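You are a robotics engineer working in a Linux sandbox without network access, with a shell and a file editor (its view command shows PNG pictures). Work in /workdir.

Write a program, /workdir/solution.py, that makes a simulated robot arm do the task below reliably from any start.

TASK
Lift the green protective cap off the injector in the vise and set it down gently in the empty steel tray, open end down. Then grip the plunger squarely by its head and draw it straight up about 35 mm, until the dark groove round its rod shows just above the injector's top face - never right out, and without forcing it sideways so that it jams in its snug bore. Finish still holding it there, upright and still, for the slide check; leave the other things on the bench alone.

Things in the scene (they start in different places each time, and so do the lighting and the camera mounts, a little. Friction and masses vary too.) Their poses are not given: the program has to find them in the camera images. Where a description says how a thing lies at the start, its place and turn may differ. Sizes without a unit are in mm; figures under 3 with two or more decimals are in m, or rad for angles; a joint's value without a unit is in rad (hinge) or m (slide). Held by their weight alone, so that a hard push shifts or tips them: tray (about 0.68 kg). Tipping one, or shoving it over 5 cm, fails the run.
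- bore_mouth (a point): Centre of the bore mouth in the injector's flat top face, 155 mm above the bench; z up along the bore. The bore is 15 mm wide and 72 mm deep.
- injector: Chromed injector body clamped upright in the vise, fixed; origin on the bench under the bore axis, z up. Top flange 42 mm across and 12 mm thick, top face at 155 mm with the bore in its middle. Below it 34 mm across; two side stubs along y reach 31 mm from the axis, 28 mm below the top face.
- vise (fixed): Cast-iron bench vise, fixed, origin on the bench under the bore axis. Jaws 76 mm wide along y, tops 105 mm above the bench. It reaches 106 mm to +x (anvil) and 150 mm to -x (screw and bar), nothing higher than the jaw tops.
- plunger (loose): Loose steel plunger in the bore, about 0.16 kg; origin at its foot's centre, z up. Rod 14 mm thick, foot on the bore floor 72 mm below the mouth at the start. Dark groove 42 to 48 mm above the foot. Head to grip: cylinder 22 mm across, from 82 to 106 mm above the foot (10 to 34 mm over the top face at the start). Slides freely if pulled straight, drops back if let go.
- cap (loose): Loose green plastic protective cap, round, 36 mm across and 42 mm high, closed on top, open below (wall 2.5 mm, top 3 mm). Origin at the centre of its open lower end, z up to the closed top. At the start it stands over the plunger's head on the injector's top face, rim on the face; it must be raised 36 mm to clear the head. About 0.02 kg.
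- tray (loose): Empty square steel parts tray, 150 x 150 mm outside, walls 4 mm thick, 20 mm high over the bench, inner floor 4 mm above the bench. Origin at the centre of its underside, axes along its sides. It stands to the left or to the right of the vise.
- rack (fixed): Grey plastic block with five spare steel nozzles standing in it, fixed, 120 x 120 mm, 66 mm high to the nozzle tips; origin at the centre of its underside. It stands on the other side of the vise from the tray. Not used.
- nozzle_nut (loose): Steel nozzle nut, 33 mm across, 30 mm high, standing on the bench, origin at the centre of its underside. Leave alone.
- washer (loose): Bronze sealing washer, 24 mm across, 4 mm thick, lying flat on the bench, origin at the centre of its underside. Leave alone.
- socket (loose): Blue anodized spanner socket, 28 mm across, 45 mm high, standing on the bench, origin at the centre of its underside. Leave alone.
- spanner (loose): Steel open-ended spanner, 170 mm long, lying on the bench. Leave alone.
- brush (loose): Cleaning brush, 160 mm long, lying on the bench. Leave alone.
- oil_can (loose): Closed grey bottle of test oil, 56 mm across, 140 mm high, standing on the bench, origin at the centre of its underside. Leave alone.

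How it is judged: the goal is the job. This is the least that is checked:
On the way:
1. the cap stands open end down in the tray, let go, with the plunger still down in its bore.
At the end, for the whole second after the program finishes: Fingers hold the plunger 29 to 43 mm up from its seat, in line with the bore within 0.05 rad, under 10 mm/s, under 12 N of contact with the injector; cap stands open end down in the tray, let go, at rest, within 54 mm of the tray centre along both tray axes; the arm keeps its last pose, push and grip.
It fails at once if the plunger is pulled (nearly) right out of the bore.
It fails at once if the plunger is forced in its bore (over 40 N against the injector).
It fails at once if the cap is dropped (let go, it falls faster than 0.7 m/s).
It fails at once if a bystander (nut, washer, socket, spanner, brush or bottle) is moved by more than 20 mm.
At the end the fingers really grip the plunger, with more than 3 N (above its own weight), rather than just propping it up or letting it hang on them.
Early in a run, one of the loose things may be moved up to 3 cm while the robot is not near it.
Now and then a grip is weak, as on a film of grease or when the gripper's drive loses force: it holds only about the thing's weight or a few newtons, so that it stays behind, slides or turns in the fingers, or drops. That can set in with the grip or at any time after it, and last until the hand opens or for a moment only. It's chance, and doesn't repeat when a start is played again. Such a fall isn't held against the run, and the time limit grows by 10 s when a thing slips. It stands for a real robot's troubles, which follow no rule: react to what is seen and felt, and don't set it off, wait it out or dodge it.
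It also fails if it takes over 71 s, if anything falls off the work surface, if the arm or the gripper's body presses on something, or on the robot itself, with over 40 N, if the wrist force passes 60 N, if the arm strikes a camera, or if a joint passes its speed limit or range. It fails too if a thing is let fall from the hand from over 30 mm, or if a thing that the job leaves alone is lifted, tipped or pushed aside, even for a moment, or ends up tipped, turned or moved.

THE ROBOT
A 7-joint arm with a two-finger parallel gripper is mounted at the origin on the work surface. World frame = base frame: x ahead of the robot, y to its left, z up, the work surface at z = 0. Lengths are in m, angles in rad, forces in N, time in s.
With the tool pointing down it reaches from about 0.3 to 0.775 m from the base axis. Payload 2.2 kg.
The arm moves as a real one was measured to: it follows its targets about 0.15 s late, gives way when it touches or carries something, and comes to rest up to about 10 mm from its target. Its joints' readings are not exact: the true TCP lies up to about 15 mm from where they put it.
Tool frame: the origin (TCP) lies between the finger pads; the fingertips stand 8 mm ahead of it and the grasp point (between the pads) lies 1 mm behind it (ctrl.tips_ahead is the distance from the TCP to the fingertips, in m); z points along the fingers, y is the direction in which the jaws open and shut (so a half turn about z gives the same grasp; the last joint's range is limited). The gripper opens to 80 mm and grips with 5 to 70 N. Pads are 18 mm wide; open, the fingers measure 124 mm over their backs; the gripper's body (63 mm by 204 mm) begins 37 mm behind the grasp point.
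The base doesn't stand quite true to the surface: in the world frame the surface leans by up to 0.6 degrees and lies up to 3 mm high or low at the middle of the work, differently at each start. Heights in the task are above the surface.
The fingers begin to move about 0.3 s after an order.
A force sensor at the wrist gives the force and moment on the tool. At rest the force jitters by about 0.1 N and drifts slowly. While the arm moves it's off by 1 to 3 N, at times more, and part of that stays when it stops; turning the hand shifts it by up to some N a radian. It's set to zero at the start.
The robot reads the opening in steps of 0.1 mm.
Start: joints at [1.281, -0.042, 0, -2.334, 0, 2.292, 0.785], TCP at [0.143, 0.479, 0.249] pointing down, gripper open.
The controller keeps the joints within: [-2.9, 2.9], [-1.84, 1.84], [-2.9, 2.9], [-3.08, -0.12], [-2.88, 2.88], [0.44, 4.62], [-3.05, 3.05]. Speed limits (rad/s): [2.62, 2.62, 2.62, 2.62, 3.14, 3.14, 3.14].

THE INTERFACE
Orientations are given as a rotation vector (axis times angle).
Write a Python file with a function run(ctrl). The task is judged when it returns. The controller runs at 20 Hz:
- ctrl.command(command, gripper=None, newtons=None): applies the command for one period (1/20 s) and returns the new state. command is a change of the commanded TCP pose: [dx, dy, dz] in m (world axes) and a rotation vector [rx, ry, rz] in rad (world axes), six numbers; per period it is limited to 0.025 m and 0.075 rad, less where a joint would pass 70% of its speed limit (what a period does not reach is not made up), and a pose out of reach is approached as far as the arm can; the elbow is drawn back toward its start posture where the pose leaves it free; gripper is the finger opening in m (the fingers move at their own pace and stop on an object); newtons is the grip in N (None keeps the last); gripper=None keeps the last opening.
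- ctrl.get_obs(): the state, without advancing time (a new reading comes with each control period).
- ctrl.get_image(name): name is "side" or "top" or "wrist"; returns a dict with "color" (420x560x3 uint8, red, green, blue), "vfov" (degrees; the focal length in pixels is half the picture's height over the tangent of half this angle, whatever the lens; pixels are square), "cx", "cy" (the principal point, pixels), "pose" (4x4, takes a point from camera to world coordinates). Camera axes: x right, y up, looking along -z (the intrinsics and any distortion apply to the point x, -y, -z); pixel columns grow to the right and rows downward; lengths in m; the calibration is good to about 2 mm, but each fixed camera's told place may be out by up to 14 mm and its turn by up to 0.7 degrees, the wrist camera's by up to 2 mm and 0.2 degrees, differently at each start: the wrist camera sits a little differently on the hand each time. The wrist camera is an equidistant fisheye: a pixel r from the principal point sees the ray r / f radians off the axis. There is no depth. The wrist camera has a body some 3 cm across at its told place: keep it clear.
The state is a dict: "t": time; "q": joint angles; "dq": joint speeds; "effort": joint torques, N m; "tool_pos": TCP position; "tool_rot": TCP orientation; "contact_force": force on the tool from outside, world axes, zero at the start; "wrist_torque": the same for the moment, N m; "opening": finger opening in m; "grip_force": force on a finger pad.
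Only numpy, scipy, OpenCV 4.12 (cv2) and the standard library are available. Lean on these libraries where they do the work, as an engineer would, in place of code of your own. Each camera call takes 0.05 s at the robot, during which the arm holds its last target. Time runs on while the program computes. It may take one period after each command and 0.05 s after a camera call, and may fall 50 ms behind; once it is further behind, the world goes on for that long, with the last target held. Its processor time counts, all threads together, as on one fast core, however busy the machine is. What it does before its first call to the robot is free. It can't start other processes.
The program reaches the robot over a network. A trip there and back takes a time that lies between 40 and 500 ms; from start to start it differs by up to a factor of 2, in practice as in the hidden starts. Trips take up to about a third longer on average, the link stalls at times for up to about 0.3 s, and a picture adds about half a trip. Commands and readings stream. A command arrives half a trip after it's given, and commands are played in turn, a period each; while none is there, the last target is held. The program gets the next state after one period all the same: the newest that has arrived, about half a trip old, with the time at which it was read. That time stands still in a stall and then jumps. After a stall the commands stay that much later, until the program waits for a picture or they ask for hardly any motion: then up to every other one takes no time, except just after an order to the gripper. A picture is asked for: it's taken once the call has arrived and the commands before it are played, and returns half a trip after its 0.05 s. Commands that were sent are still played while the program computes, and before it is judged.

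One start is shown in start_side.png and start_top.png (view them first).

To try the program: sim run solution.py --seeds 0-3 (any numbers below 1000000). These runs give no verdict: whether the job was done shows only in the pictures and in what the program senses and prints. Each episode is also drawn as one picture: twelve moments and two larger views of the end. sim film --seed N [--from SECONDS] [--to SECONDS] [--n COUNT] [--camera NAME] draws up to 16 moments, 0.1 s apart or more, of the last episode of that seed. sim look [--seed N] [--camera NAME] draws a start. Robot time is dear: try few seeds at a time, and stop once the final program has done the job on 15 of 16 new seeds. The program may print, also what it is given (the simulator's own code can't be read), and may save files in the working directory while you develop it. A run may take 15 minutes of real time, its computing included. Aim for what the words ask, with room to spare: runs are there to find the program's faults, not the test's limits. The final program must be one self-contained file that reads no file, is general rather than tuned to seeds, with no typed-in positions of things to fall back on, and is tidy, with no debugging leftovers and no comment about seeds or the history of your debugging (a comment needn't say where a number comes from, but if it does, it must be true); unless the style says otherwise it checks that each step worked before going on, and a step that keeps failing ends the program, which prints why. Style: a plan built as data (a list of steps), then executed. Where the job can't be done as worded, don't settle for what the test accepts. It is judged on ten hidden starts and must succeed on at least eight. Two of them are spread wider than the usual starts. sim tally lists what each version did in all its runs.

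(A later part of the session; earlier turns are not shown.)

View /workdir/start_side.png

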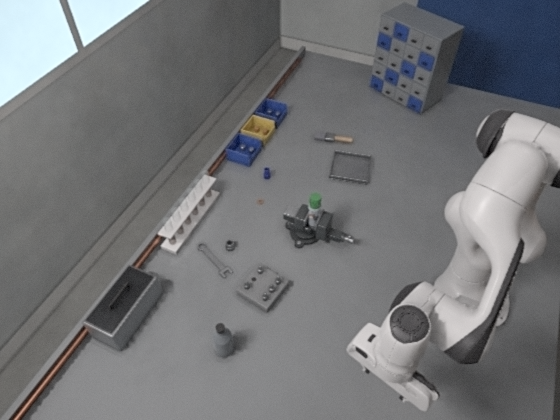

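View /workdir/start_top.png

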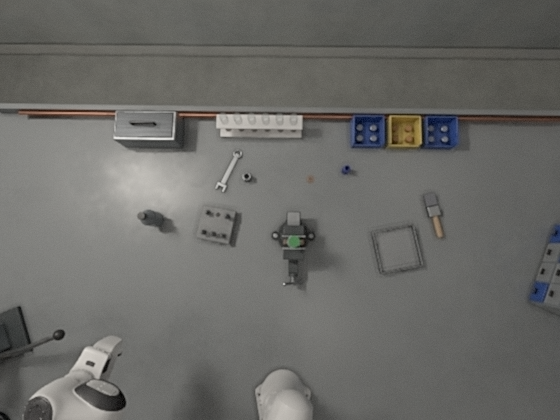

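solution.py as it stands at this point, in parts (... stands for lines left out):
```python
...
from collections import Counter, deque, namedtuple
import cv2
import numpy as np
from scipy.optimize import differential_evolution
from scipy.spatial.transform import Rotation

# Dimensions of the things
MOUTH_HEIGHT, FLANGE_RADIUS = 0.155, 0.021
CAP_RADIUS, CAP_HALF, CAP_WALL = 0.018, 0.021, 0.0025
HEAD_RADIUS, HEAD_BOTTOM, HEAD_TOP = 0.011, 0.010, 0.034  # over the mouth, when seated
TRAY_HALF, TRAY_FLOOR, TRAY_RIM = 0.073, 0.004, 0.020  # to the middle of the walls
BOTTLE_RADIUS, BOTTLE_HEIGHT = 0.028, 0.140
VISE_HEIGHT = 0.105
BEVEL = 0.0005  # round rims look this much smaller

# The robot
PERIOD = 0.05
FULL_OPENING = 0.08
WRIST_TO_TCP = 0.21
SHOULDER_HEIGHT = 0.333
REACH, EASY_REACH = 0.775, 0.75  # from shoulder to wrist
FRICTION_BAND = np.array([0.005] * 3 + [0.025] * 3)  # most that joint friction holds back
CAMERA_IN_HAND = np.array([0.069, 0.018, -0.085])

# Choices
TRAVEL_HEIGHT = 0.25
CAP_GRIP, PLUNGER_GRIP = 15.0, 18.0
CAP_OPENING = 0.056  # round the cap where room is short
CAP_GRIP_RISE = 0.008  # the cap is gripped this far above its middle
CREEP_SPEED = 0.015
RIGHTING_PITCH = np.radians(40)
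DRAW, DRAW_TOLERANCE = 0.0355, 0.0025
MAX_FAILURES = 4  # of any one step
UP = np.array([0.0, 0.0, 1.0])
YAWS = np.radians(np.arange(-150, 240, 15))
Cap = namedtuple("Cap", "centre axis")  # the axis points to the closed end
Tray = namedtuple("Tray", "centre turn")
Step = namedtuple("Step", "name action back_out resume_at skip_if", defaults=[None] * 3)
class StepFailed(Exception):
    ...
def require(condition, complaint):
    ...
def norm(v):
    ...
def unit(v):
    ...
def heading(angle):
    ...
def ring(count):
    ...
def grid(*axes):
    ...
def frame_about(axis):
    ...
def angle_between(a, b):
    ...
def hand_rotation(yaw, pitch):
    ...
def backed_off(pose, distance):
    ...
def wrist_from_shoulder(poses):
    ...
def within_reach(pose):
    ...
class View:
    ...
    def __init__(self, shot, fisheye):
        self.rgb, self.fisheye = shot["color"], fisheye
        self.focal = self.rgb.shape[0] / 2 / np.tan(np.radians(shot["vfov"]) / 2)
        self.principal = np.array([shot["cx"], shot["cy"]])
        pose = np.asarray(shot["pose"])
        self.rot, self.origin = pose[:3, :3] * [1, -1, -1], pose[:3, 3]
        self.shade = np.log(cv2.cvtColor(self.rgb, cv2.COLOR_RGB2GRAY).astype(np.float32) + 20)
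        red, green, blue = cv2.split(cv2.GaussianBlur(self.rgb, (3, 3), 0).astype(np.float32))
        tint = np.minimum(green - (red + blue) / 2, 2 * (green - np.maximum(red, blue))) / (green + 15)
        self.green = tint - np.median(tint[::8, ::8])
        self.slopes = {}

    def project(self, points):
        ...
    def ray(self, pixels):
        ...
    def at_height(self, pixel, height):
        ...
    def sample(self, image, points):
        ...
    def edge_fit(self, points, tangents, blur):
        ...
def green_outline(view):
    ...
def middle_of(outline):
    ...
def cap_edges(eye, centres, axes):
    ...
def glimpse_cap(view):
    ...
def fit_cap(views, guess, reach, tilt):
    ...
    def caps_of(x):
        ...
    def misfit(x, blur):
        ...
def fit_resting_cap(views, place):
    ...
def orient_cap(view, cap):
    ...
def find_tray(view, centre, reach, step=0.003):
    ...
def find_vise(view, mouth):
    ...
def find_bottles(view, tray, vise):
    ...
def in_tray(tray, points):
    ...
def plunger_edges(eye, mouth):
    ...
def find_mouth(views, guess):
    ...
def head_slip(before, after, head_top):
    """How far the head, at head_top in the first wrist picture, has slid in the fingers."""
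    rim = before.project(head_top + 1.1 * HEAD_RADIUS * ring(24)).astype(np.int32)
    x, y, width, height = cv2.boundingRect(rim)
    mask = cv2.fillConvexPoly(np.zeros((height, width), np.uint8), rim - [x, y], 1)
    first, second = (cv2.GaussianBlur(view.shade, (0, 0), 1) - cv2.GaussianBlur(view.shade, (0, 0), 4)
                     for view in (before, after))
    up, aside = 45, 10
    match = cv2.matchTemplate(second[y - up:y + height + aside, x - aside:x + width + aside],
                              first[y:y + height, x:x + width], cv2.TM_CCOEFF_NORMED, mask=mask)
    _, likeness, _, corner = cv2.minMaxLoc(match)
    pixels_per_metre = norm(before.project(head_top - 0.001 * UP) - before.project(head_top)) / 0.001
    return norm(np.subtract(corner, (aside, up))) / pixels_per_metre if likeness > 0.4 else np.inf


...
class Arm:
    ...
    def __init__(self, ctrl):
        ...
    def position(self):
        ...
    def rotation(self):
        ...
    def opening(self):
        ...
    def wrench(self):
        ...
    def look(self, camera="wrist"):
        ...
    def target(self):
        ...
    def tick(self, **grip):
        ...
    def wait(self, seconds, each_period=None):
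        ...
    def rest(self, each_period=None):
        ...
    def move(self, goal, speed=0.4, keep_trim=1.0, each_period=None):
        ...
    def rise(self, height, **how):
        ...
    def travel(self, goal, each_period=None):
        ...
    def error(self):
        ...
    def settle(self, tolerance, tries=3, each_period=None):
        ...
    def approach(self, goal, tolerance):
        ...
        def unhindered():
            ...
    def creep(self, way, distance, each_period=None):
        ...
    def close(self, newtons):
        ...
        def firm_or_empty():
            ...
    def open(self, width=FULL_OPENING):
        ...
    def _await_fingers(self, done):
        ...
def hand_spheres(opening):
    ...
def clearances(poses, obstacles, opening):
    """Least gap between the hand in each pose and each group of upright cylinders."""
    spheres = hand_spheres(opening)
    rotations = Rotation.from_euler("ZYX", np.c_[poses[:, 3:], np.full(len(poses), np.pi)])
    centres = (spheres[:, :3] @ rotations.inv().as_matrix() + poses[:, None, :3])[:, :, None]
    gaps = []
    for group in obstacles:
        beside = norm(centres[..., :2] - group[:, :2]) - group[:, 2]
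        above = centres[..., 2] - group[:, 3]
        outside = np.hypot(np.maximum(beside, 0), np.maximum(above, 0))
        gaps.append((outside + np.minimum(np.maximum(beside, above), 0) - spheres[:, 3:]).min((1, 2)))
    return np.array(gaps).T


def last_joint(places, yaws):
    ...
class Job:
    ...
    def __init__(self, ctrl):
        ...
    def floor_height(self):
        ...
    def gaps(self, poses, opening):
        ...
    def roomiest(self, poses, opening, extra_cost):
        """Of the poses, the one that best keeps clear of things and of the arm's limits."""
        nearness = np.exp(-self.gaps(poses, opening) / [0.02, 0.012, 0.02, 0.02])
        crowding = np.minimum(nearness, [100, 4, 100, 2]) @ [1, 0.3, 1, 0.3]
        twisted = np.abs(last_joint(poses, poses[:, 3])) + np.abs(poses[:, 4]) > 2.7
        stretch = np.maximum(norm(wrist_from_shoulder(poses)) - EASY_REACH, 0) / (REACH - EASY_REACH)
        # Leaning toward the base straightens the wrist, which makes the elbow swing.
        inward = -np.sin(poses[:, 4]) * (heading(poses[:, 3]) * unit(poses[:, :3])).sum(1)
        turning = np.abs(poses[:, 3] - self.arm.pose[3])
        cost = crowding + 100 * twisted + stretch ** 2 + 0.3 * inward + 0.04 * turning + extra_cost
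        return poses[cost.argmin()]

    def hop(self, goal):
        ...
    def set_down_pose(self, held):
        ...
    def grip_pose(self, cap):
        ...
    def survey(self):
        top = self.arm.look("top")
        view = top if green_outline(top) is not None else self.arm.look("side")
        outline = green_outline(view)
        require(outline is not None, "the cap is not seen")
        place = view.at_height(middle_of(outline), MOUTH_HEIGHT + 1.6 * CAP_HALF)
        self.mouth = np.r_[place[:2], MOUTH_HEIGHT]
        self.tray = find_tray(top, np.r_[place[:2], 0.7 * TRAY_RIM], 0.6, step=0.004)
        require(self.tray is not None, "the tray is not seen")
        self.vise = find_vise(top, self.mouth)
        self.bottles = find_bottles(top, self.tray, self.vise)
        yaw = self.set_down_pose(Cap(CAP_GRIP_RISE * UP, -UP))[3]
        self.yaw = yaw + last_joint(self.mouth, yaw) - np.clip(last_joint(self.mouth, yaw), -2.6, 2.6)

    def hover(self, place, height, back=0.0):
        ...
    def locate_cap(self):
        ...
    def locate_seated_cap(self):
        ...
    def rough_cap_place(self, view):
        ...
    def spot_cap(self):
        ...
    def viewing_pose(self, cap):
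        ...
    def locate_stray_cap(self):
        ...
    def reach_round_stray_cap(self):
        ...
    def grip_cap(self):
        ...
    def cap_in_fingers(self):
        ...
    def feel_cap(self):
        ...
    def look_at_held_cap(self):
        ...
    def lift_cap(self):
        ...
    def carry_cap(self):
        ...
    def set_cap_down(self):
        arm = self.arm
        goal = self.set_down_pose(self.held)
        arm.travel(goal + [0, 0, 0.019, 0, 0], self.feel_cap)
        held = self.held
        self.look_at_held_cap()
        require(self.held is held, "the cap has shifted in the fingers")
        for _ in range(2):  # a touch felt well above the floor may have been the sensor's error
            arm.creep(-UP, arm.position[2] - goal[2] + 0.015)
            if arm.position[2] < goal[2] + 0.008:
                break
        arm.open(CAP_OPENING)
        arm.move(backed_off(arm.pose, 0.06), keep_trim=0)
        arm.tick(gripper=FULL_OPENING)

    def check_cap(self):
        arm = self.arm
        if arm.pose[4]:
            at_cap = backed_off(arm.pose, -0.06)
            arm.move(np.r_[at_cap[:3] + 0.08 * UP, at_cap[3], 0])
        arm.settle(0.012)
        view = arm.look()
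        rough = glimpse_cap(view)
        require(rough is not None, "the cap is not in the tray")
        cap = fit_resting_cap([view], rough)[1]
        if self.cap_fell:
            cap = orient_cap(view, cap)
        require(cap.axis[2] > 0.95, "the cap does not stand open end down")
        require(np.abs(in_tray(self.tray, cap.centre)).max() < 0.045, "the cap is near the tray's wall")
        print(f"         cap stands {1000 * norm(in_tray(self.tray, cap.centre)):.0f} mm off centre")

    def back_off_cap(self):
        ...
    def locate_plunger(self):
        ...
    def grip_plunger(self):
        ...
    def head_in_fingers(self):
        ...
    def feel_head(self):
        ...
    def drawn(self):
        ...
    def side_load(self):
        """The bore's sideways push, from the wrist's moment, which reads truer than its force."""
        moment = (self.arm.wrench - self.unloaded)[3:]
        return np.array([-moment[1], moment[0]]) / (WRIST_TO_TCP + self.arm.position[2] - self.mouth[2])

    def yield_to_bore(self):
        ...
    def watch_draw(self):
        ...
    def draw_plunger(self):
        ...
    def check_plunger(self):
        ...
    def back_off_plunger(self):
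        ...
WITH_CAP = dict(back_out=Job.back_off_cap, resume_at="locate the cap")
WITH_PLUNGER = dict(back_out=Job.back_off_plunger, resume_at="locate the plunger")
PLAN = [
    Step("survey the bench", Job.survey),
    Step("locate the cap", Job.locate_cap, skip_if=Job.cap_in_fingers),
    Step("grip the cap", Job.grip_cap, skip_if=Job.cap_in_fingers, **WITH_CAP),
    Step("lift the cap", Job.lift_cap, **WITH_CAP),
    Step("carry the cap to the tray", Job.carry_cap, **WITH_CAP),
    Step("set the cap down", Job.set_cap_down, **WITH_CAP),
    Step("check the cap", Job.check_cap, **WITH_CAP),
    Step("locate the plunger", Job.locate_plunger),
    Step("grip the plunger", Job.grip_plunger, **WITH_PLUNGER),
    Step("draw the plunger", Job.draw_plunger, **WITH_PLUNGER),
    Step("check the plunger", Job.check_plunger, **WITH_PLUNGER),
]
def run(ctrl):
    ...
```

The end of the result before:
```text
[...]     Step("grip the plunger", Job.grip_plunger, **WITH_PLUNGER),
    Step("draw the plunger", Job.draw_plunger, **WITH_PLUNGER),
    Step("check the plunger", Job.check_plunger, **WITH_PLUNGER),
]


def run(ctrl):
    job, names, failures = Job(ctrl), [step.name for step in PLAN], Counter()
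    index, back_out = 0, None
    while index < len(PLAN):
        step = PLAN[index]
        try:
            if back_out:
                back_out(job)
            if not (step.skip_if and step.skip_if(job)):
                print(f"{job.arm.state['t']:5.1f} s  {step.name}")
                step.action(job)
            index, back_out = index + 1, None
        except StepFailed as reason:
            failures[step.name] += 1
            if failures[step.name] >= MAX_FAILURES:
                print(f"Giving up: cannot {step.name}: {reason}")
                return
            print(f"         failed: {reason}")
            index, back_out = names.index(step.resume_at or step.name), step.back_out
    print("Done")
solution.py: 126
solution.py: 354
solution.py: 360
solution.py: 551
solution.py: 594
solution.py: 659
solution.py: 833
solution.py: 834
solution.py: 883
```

```bash
cd /workdir && python3 - <<'E'
s=open('solution.py').read()
def rep(a,b):
    global s
    assert a in s,a
    s=s.replace(a,b)
rep('''        require(self.held is held, "the cap has shifted in the fingers")
''','''        require(angle_between(held.axis, self.held.axis) < 0.4, "the cap has turned in the fingers")
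        goal[2] += arm.rotation.apply(held.centre - self.held.centre)[2]
''')
rep('''        tint = np.minimum(green - (red + blue) / 2, 2 * (green - np.maximum(red, blue))) / (green + 15)
''','''        excess = np.minimum(green - (red + blue) / 2, 2 * (green - np.maximum(red, blue)))
        tint = excess / (green + 15)
''')
rep('''        self.yaw = yaw + last_joint(self.mouth, yaw) - np.clip(last_joint(self.mouth, yaw), -2.6, 2.6)
''','''        twist = last_joint(self.mouth, yaw)
        self.yaw = yaw + twist - np.clip(twist, -MAX_TWIST, MAX_TWIST)
''')
rep("np.abs(poses[:, 4]) > 2.7","np.abs(poses[:, 4]) > MAX_TWIST")
rep("CAMERA_IN_HAND = ","MAX_TWIST = 2.65  # of the last joint, short of its range\nCAMERA_IN_HAND = ")
rep('''        require(np.abs(in_tray(self.tray, cap.centre)).max() < 0.045, "the cap is near the tray's wall")
        print(f"         cap stands {1000 * norm(in_tray(self.tray, cap.centre)):.0f} mm off centre")
''','''        offset = np.abs(in_tray(self.tray, cap.centre)).max()
        require(offset < 0.045, "the cap is too far from the tray's middle")
        print(f"         cap stands {1000 * offset:.0f} mm from the tray's middle")
''')
rep('''        return np.array([-moment[1], moment[0]]) / (WRIST_TO_TCP + self.arm.position[2] - self.mouth[2])
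''','''        lever = WRIST_TO_TCP + self.arm.position[2] - self.mouth[2]
        return np.array([-moment[1], moment[0]]) / lever
''')
rep('''    first, second = (cv2.GaussianBlur(view.shade, (0, 0), 1) - cv2.GaussianBlur(view.shade, (0, 0), 4)
                     for view in (before, after))
''','''    first, second = (cv2.GaussianBlur(shade, (0, 0), 1) - cv2.GaussianBlur(shade, (0, 0), 4)
                     for shade in (before.shade, after.shade))
''')
rep('''    pixels_per_metre = norm(before.project(head_top - 0.001 * UP) - before.project(head_top)) / 0.001
    return norm(np.subtract(corner, (aside, up))) / pixels_per_metre if likeness > 0.4 else np.inf
''','''    pixels_per_mm = norm(before.project(head_top - 0.001 * UP) - before.project(head_top))
    moved = norm(np.subtract(corner, (aside, up)))
    return 0.001 * moved / pixels_per_mm if likeness > 0.4 else np.inf
''')
rep('''        gaps.append((outside + np.minimum(np.maximum(beside, above), 0) - spheres[:, 3:]).min((1, 2)))
''','''        inside = np.minimum(np.maximum(beside, above), 0)
        gaps.append((outside + inside - spheres[:, 3:]).min((1, 2)))
''')
rep('''        stretch = np.maximum(norm(wrist_from_shoulder(poses)) - EASY_REACH, 0) / (REACH - EASY_REACH)
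''','''        beyond = np.maximum(norm(wrist_from_shoulder(poses)) - EASY_REACH, 0)
        stretch = beyond / (REACH - EASY_REACH)
''')
rep("0.073, 0.004, 0.020  # to the middle of the walls","0.073, 0.004, 0.020  # half width to the walls' middle")
open('solution.py','w').write(s)
E
sed -n 335,645p solution.py; grep -n "print(" solution.py; sim run solution.py --seeds 100-103
```

```text
                        *(heights + HEAD_RADIUS * (lean * near + s * flank) for s in (1, -1))])
    return points, np.vstack([np.cross(UP, circle), np.cross(UP, unhidden), np.tile(UP, (16, 1))])


def find_mouth(views, guess):
    """The bore mouth near the guess, and how well the seated plunger's edges fit there."""
    edges = [plunger_edges(view.origin, guess) for view in views]
    for blur, reach, count in ((1.5, 0.009, 13), (0.8, 0.002, 9)):
        shifts = np.linspace(-reach, reach, count)
        places = guess + grid(shifts, shifts, 1.4 * shifts)
        fit = np.mean([view.edge_fit(places[:, None] + points, tangents, blur)
                       for view, (points, tangents) in zip(views, edges)], 0)
        guess = places[fit.argmax()]
    return guess, fit.max()


def head_slip(before, after, head_top):
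    """How far the head, at head_top in the first wrist picture, has slid in the fingers."""
    rim = before.project(head_top + 1.1 * HEAD_RADIUS * ring(24)).astype(np.int32)
    x, y, width, height = cv2.boundingRect(rim)
    mask = cv2.fillConvexPoly(np.zeros((height, width), np.uint8), rim - [x, y], 1)
    first, second = (cv2.GaussianBlur(shade, (0, 0), 1) - cv2.GaussianBlur(shade, (0, 0), 4)
                     for shade in (before.shade, after.shade))
    up, aside = 45, 10
    match = cv2.matchTemplate(second[y - up:y + height + aside, x - aside:x + width + aside],
                              first[y:y + height, x:x + width], cv2.TM_CCOEFF_NORMED, mask=mask)
    _, likeness, _, corner = cv2.minMaxLoc(match)
    pixels_per_mm = norm(before.project(head_top - 0.001 * UP) - before.project(head_top))
    moved = norm(np.subtract(corner, (aside, up)))
    return 0.001 * moved / pixels_per_mm if likeness > 0.4 else np.inf


# ---------------------------------------------------------------- moving

class Arm:
    """Moves the hand through poses, trimming its target for what friction holds back."""

    def __init__(self, ctrl):
        self.ctrl, self.state = ctrl, ctrl.get_obs()
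        self.recent = deque([self.state], maxlen=4)
        self.sent = self.position, self.rotation
        yaw, pitch, _ = self.rotation.as_euler("ZYX")
        self.pose = np.r_[self.position, yaw, pitch]
        self.trim = np.zeros(6)  # shift and turn from the wanted pose to the target sent
        self.trips = []
        self.home = self.pose

    @property
    def position(self):
        return np.array(self.state["tool_pos"])

    @property
    def rotation(self):
        return Rotation.from_rotvec(self.state["tool_rot"])

    @property
    def opening(self):
        return self.state["opening"]

    @property
    def wrench(self):
        return np.mean([np.r_[s["contact_force"], s["wrist_torque"]] for s in self.recent], 0)

    def look(self, camera="wrist"):
        asked = self.ctrl.get_obs()["t"]
        shot = self.ctrl.get_image(camera)
        self.state = self.ctrl.get_obs()
        self.trips.append((self.state["t"] - asked - PERIOD) / 1.5)
        return View(shot, fisheye=camera == "wrist")

    def target(self):
        return (self.pose[:3] + self.trim[:3],
                Rotation.from_rotvec(self.trim[3:]) * hand_rotation(*self.pose[3:]))

    def tick(self, **grip):
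        """One control period, aiming at the wanted pose."""
        position, rotation = self.target()
        shift, turn = position - self.sent[0], (rotation * self.sent[1].inv()).as_rotvec()
        shift, turn = shift / max(1, norm(shift) / 0.025), turn / max(1, norm(turn) / 0.075)
        self.sent = self.sent[0] + shift, Rotation.from_rotvec(turn) * self.sent[1]
        self.state = self.ctrl.command(np.r_[shift, turn], **grip)
        if self.state["t"] > self.recent[-1]["t"]:
            self.recent.append(self.state)

    def wait(self, seconds, each_period=None):
        end = self.state["t"] + seconds
        while self.state["t"] < end:
            self.tick()
            if each_period:
                each_period()

    def rest(self, each_period=None):
        """Wait until the orders given have been played and the hand has stopped."""
        self.wait(0.25 + np.median(self.trips), each_period)
        for _ in range(20):
            if norm(np.subtract(self.recent[-1]["tool_pos"], self.recent[-3]["tool_pos"])) < 0.0004:
                return
            self.wait(PERIOD / 2, each_period)

    def move(self, goal, speed=0.4, keep_trim=1.0, each_period=None):
        """Go straight to a pose, easing in and out; the trim is scaled as the move begins."""
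        start, change = self.pose, goal - self.pose
        retrim = (keep_trim - 1) * self.trim / 5
        distance, turn = norm(change[:3]), norm(change[3:] * [1, 1.6])
        seconds = max(1.5 * distance / speed, np.sqrt(6 * distance), 1.5 * turn / 1.1, 0.25)
        for count, u in enumerate(np.linspace(0, 1, int(np.ceil(seconds / PERIOD)) + 1)[1:]):
            self.pose = start + change * u * u * (3 - 2 * u)
            self.trim += retrim * (count < 5)
            self.tick()
            if each_period:
                each_period()

    def rise(self, height, **how):
        self.move(self.pose + [0, 0, height, 0, 0], **how)

    def travel(self, goal, each_period=None):
        """Go up, across over everything on the bench and down to a pose, and stop there."""
        leaning = max(abs(self.pose[4]), abs(goal[4])) > 0.05
        how = dict(speed=0.25 if leaning else 0.4, each_period=each_period)
        if self.pose[2] < TRAVEL_HEIGHT - 0.02:
            up = np.r_[self.pose[:2], TRAVEL_HEIGHT, self.pose[3:]]
            self.move(within_reach(up), keep_trim=0, **how)
        over = np.r_[goal[:2], max(goal[2], TRAVEL_HEIGHT), goal[3:]]
        self.move(within_reach(over), keep_trim=0, **how)
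        if goal[2] < TRAVEL_HEIGHT:
            if leaning:
                self.settle(0.012, each_period=each_period)
            self.move(goal, **how)
        self.settle(0.012, each_period=each_period)

    def error(self):
        turn = hand_rotation(*self.pose[3:]) * self.rotation.inv()
        return np.r_[self.pose[:3] - self.position, turn.as_rotvec()]

    def settle(self, tolerance, tries=3, each_period=None):
        """Trim the target until the measured pose is the wanted one."""
        self.rest(each_period)
        for _ in range(tries):
            error = self.error()
            if norm(error[:3]) < tolerance and norm(error[3:] * [1, 1, 0.3]) < 6 * tolerance:
                break
            periods = max(5, int(norm(error[:3]) / 0.004), int(norm(error[3:]) / 0.02))
            for _ in range(periods):
                self.trim += error / periods
                self.tick()
            # What friction cannot explain is motion that the controller dropped at a limit.
            dropped = (np.abs(self.trim) > 2 * FRICTION_BAND).any()
            self.trim = np.clip(self.trim, -FRICTION_BAND, FRICTION_BAND) * (not dropped)
            self.sent = self.target()
            self.rest(each_period)
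        require(norm(self.error()[:3]) < 0.015, "the arm does not reach its pose")

    def approach(self, goal, tolerance):
        """Move the open hand slowly round something, stopping if it runs into anything."""
        free = self.wrench[:3]

        def unhindered():
            require(norm(self.wrench[:3] - free) < 8, "the open hand has run into something")

        self.move(goal, speed=0.07, each_period=unhindered)
        self.settle(tolerance, each_period=unhindered)

    def creep(self, way, distance, each_period=None):
        """Go slowly one way until something pushes back, or for the distance."""
        free, start = self.wrench[:3], self.position
        for _ in range(int((distance + 0.015) / CREEP_SPEED / PERIOD)):
            self.pose = self.pose + np.r_[way * CREEP_SPEED * PERIOD, 0, 0]
            self.tick()
            if each_period:
                each_period()
            if (free - self.wrench[:3]) @ way > 2.0:
                self.move(self.pose - np.r_[0.003 * way, 0, 0])
                return
            if (self.position - start) @ way > distance:
                return

    def close(self, newtons):
        """Shut the fingers; a grip that feels weak is let go and taken again."""
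        def firm_or_empty():
            return self.state["grip_force"] > 0.9 * newtons or self.opening < 0.005

        for _ in range(3):
            self.tick(gripper=0.0, newtons=newtons)
            self._await_fingers(firm_or_empty)
            self.wait(0.15)
            if firm_or_empty():
                return
            print("         the grip is weak, gripping again")
            self.open(min(self.opening + 0.014, FULL_OPENING))
        raise StepFailed("the grip stays weak")

    def open(self, width=FULL_OPENING):
        self.tick(gripper=width)
        self._await_fingers(lambda: abs(self.opening - width) < 0.004)

    def _await_fingers(self, done):
        end = self.state["t"] + 2.0
        while not done() and self.state["t"] < end:
            self.tick()


def hand_spheres(opening):
    """The hand as spheres (x, y, z, radius) in the tool frame."""
    body = grid([-0.022, 0.022], np.linspace(-0.092, 0.092, 9), [-0.048, -0.085], [0.01])
    fingers = [[0, s * (opening / 2 + 0.011), z, 0.011] for s in (1, -1) for z in (-0.003, -0.025)]
    wrist = [[0, 0, -0.14, 0.055], [0, 0, -0.21, 0.06]]
    return np.vstack([body, fingers, wrist, [*CAMERA_IN_HAND, 0.02]])


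def clearances(poses, obstacles, opening):
    """Least gap between the hand in each pose and each group of upright cylinders."""
    spheres = hand_spheres(opening)
    rotations = Rotation.from_euler("ZYX", np.c_[poses[:, 3:], np.full(len(poses), np.pi)])
    centres = (spheres[:, :3] @ rotations.inv().as_matrix() + poses[:, None, :3])[:, :, None]
    gaps = []
    for group in obstacles:
        beside = norm(centres[..., :2] - group[:, :2]) - group[:, 2]
        above = centres[..., 2] - group[:, 3]
        outside = np.hypot(np.maximum(beside, 0), np.maximum(above, 0))
        inside = np.minimum(np.maximum(beside, above), 0)
        gaps.append((outside + inside - spheres[:, 3:]).min((1, 2)))
    return np.array(gaps).T


def last_joint(places, yaws):
    """About where the last joint stands with the hand over a place."""
    return np.arctan2(places[..., 1], places[..., 0]) - yaws + np.pi / 4


# ---------------------------------------------------------------- the job

class Job:
    """What is known of the scene, and the steps of the plan."""

    def __init__(self, ctrl):
        self.arm = Arm(ctrl)
        self.mouth = self.tray = self.vise = self.bottles = None
        self.yaw = None  # of the hand at the injector
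        self.cap = self.held = None  # the cap in the world and in the tool frame
        self.cap_disturbed = self.cap_fell = False
        self.fixed_camera_shift = np.zeros(3)
        self.unloaded = self.seated_height = self.seated_view = None

    # Choosing poses

    def floor_height(self):
        return self.mouth[2] - MOUTH_HEIGHT + TRAY_FLOOR

    def gaps(self, poses, opening):
        """The hand's gaps in each pose to the vise, the tray's walls and the two bottles."""
        edge = np.linspace(-1, 1, 15)
        outline = TRAY_HALF * np.vstack([grid(edge, [-1, 1]), grid([-1, 1], edge)])
        walls = self.tray.centre + outline @ heading(self.tray.turn + np.array([0, np.pi / 2]))
        walls = np.c_[walls[:, :2], np.tile([0.002, TRAY_RIM], (len(walls), 1))]
        bench = [0, 0, 0, self.floor_height() - TRAY_FLOOR]
        groups = [self.vise, walls, self.bottles[:1], self.bottles[1:]]
        return clearances(poses, [group + bench for group in groups], opening)

    def roomiest(self, poses, opening, extra_cost):
        """Of the poses, the one that best keeps clear of things and of the arm's limits."""
        nearness = np.exp(-self.gaps(poses, opening) / [0.02, 0.012, 0.02, 0.02])
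        crowding = np.minimum(nearness, [100, 4, 100, 2]) @ [1, 0.3, 1, 0.3]
        twisted = np.abs(last_joint(poses, poses[:, 3])) + np.abs(poses[:, 4]) > MAX_TWIST
        beyond = np.maximum(norm(wrist_from_shoulder(poses)) - EASY_REACH, 0)
        stretch = beyond / (REACH - EASY_REACH)
        # Leaning toward the base straightens the wrist, which makes the elbow swing.
        inward = -np.sin(poses[:, 4]) * (heading(poses[:, 3]) * unit(poses[:, :3])).sum(1)
        turning = np.abs(poses[:, 3] - self.arm.pose[3])
        cost = crowding + 100 * twisted + stretch ** 2 + 0.3 * inward + 0.04 * turning + extra_cost
        return poses[cost.argmin()]

    def hop(self, goal):
        """Take the empty hand to a pose, directly if that is near and the way is clear."""
        arm = self.arm
        path = np.linspace(arm.pose, goal, 12)
        if norm((goal - arm.pose)[:2]) < 0.1 and self.gaps(path, arm.opening).min() > 0.012:
            arm.move(goal, speed=0.25, keep_trim=0)
            arm.settle(0.012)
        else:
            arm.travel(goal)

    def set_down_pose(self, held):
        """The pose that rests the held cap near the tray's middle, as upright as the hand can."""
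        upright = np.arctan2(-held.axis[0], -held.axis[2])
        if abs(upright) > RIGHTING_PITCH + 0.4:  # too far to turn: lay it on its side for now
            upright -= np.sign(upright) * np.pi / 2
        pitch = np.clip(upright, -RIGHTING_PITCH, RIGHTING_PITCH) if abs(upright) > 0.1 else 0.0
        hang, axis = hand_rotation(0, pitch).apply([held.centre, held.axis])
        height = self.floor_height() + CAP_HALF * abs(axis[2]) + CAP_RADIUS * norm(axis[:2])
        choices = grid(*[[-0.015, 0, 0.015]] * 2, YAWS)
        centres = np.c_[self.tray.centre[:2] + choices[:, :2], np.full(len(choices), height)]
        yaws = choices[:, 2]
        poses = np.c_[centres - Rotation.from_euler("z", yaws).apply(hang), yaws, 0 * yaws + pitch]
        return self.roomiest(poses, CAP_OPENING, 3 * norm(choices[:, :2]))

    def grip_pose(self, cap):
        """A pose with the jaws across the cap, if there is room leaning so as to right it."""
        lean = angle_between(cap.axis, UP)
        place = cap.centre + CAP_GRIP_RISE * unit(np.r_[cap.axis[:2], abs(cap.axis[2])] + 0.3 * UP)
        if lean < 0.3:
            choices = grid(YAWS, [0.0], [0.0])
        elif lean > np.pi - 0.3:
            choices = grid(YAWS, [-RIGHTING_PITCH, RIGHTING_PITCH], [0.0])
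        else:
            turns, way = grid(np.arange(-2, 3), [1, 0, -1]).T
            choices = np.c_[np.arctan2(cap.axis[1], cap.axis[0]) + np.pi * turns,
                            min(lean, RIGHTING_PITCH) * way * (-1.0) ** turns, 3.0 * (way < 1)]
        poses = np.c_[np.tile(place, (len(choices), 1)), choices[:, :2]]
        pose = self.roomiest(poses, CAP_OPENING, choices[:, 2])
        on_vise = place[2] > self.floor_height() + VISE_HEIGHT
        require(on_vise or self.gaps(pose[None], CAP_OPENING)[0, 0] > -0.018,
522:            print("         the grip is weak, gripping again")
842:        print(f"         cap stands {1000 * offset:.0f} mm from the tray's middle")
925:        print(f"         plunger held {1000 * drawn:.1f} mm up, side load {side:.1f} N")
963:                print(f"{job.arm.state['t']:5.1f} s  {step.name}")
969:                print(f"Giving up: cannot {step.name}: {reason}")
971:            print(f"         failed: {reason}")
973:    print("Done")
seed 100: ran (34.6 s, 1.62 s of it while the program computed)
  peaks (forces smoothed over 0.04 s; joint_speed as a share of its limit): {'wrist_N': 5.93, 'joint_speed': 0.22}
  printed:
      0.0 s  survey the bench
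      0.2 s  locate the cap
      6.4 s  grip the cap
      9.0 s  lift the cap
     10.1 s  carry the cap to the tray
     11.9 s  set the cap down
     18.3 s  check the cap
             cap stands 2 mm from the tray's middle
     19.1 s  locate the plunger
     24.8 s  grip the plunger
     29.7 s  draw the plunger
     33.0 s  check the plunger
             plunger held 36.1 mm up, side load 0.4 N
    Done
seed 101: ran (61.16 s, 1.55 s of it while the program computed)
  peaks (forces smoothed over 0.04 s; joint_speed as a share of its limit): {'wrist_N': 6.86, 'joint_speed': 0.3}
  printed:
      0.0 s  survey the bench
      0.2 s  locate the cap
      6.9 s  grip the cap
      9.5 s  lift the cap
     10.6 s  carry the cap to the tray
     13.3 s  set the cap down
     19.6 s  check the cap
             cap stands 4 mm from the tray's middle
     20.4 s  locate the plunger
     26.2 s  grip the plunger
     31.3 s  draw the plunger
     34.6 s  check the plunger
             failed: the plunger has slid in the fingers
     39.4 s  locate the plunger
     43.6 s  grip the plunger
             failed: the grip has gone weak
     48.6 s  locate the plunger
     52.7 s  grip the plunger
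     56.2 s  draw the plunger
     59.5 s  check the plunger
             plunger held 36.1 mm up, side load 0.7 N
    Done
seed 102: ran (37.1 s, 1.43 s of it while the program computed)
  peaks (forces smoothed over 0.04 s; joint_speed as a share of its limit): {'wrist_N': 5.5, 'joint_speed': 0.29}
  printed:
      0.0 s  survey the bench
      0.2 s  locate the cap
      6.3 s  grip the cap
     10.1 s  lift the cap
     11.1 s  carry the cap to the tray
     13.8 s  set the cap down
     19.9 s  check the cap
             cap stands 4 mm from the tray's middle
     20.8 s  locate the plunger
     26.8 s  grip the plunger
     31.9 s  draw the plunger
     35.5 s  check the plunger
             plunger held 36.3 mm up, side load 0.7 N
    Done
seed 103: ran (35.78 s, 1.48 s of it while the program computed)
  peaks (forces smoothed over 0.04 s; joint_speed as a share of its limit): {'wrist_N': 5.42, 'joint_speed': 0.42}
  printed:
      0.0 s  survey the bench
      0.2 s  locate the cap
      7.2 s  grip the cap
      9.8 s  lift the cap
     10.8 s  carry the cap to the tray
     13.0 s  set the cap down
     19.2 s  check the cap
             cap stands 9 mm from the tray's middle
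     20.4 s  locate the plunger
     26.4 s  grip the plunger
     30.9 s  draw the plunger
     34.2 s  check the plunger
             plunger held 35.9 mm up, side load 0.2 N
    Done
seed 100 drawn, picture: /workdir/pics/film_26_100.png
seed 101 drawn, picture: /workdir/pics/film_26_101.png
seed 102 drawn, picture: /workdir/pics/film_26_102.png
seed 103 drawn, picture: /workdir/pics/film_26_103.png
4 run
```

View /workdir/pics/film_26_101.png

```bash
cd /workdir && sim run solution.py --seeds 104-109 | grep -v -E " s  [a-z]|drawn"
```

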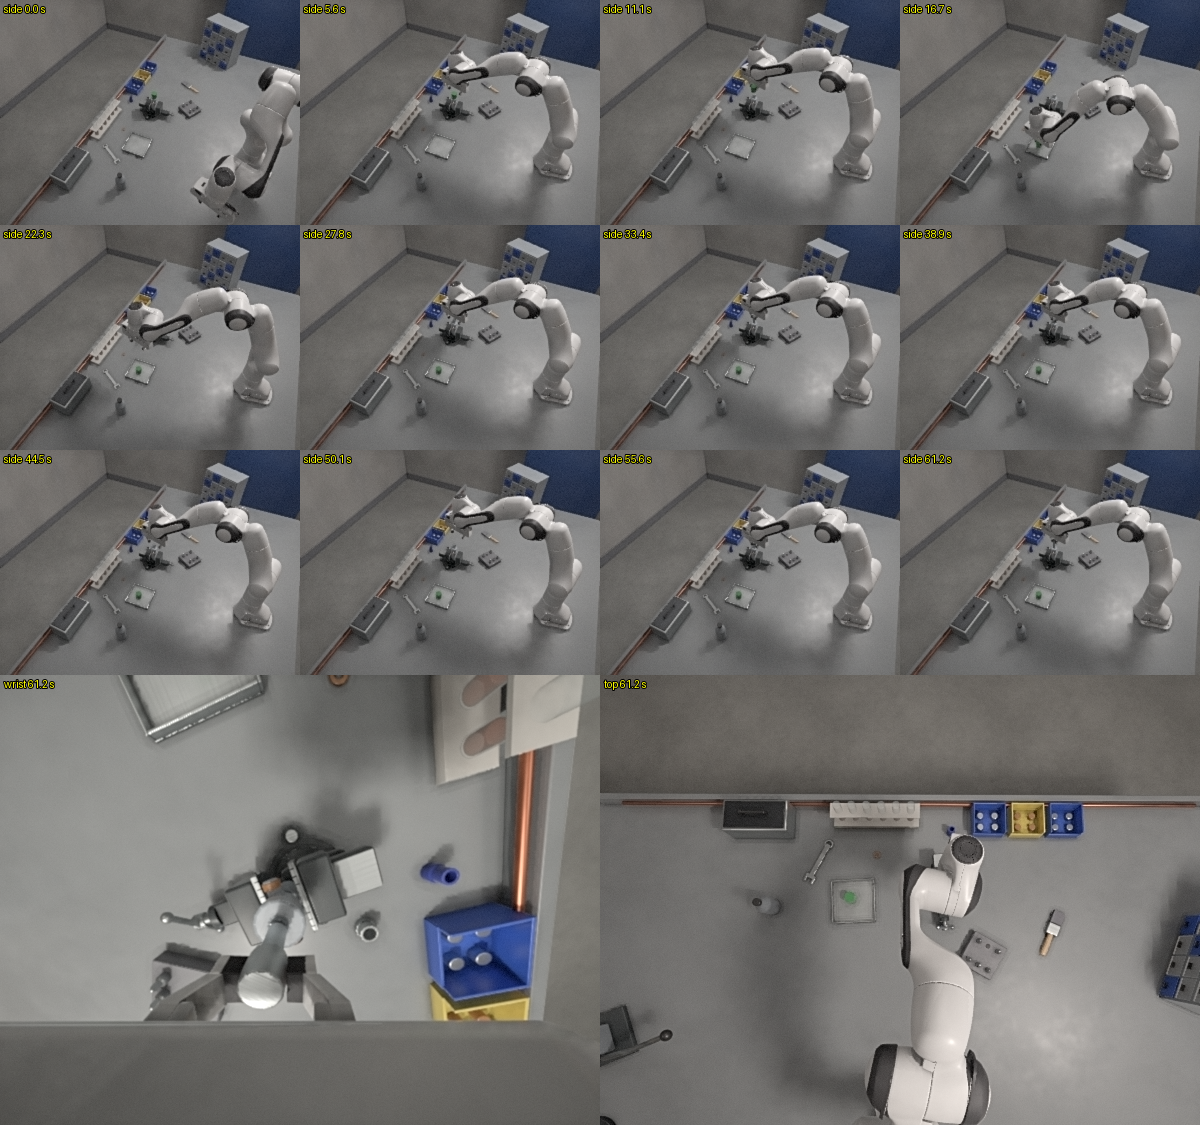

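```text
seed 104: ran (35.0 s, 1.86 s of it while the program computed)
  peaks (forces smoothed over 0.04 s; joint_speed as a share of its limit): {'wrist_N': 9.76, 'joint_speed': 0.27}
  printed:
             cap stands 3 mm from the tray's middle
             plunger held 36.3 mm up, side load 0.3 N
    Done
seed 105: ran (37.46 s, 1.58 s of it while the program computed)
  peaks (forces smoothed over 0.04 s; joint_speed as a share of its limit): {'wrist_N': 9.08, 'joint_speed': 0.29}
  printed:
             cap stands 3 mm from the tray's middle
             plunger held 36.5 mm up, side load 0.9 N
    Done
seed 106: ran (61.48 s, 1.86 s of it while the program computed)
  peaks (forces smoothed over 0.04 s; joint_speed as a share of its limit): {'wrist_N': 8.09, 'joint_speed': 0.3}
  printed:
             cap stands 6 mm from the tray's middle
             failed: the plunger has slid in the fingers
             plunger held 36.7 mm up, side load 1.3 N
    Done
seed 107: ran (36.21 s, 1.79 s of it while the program computed)
  peaks (forces smoothed over 0.04 s; joint_speed as a share of its limit): {'wrist_N': 10.39, 'joint_speed': 0.27}
  printed:
             cap stands 18 mm from the tray's middle
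             plunger held 36.2 mm up, side load 0.3 N
    Done
seed 108: ran (37.23 s, 1.31 s of it while the program computed)
  peaks (forces smoothed over 0.04 s; joint_speed as a share of its limit): {'wrist_N': 6.8, 'joint_speed': 0.28}
  printed:
             cap stands 5 mm from the tray's middle
             plunger held 36.5 mm up, side load 1.2 N
    Done
seed 109: ran (33.99 s, 1.38 s of it while the program computed)
  peaks (forces smoothed over 0.04 s; joint_speed as a share of its limit): {'wrist_N': 6.75, 'joint_speed': 0.24}
  printed:
             cap stands 6 mm from the tray's middle
             plunger held 35.8 mm up, side load 0.1 N
    Done
6 run
```

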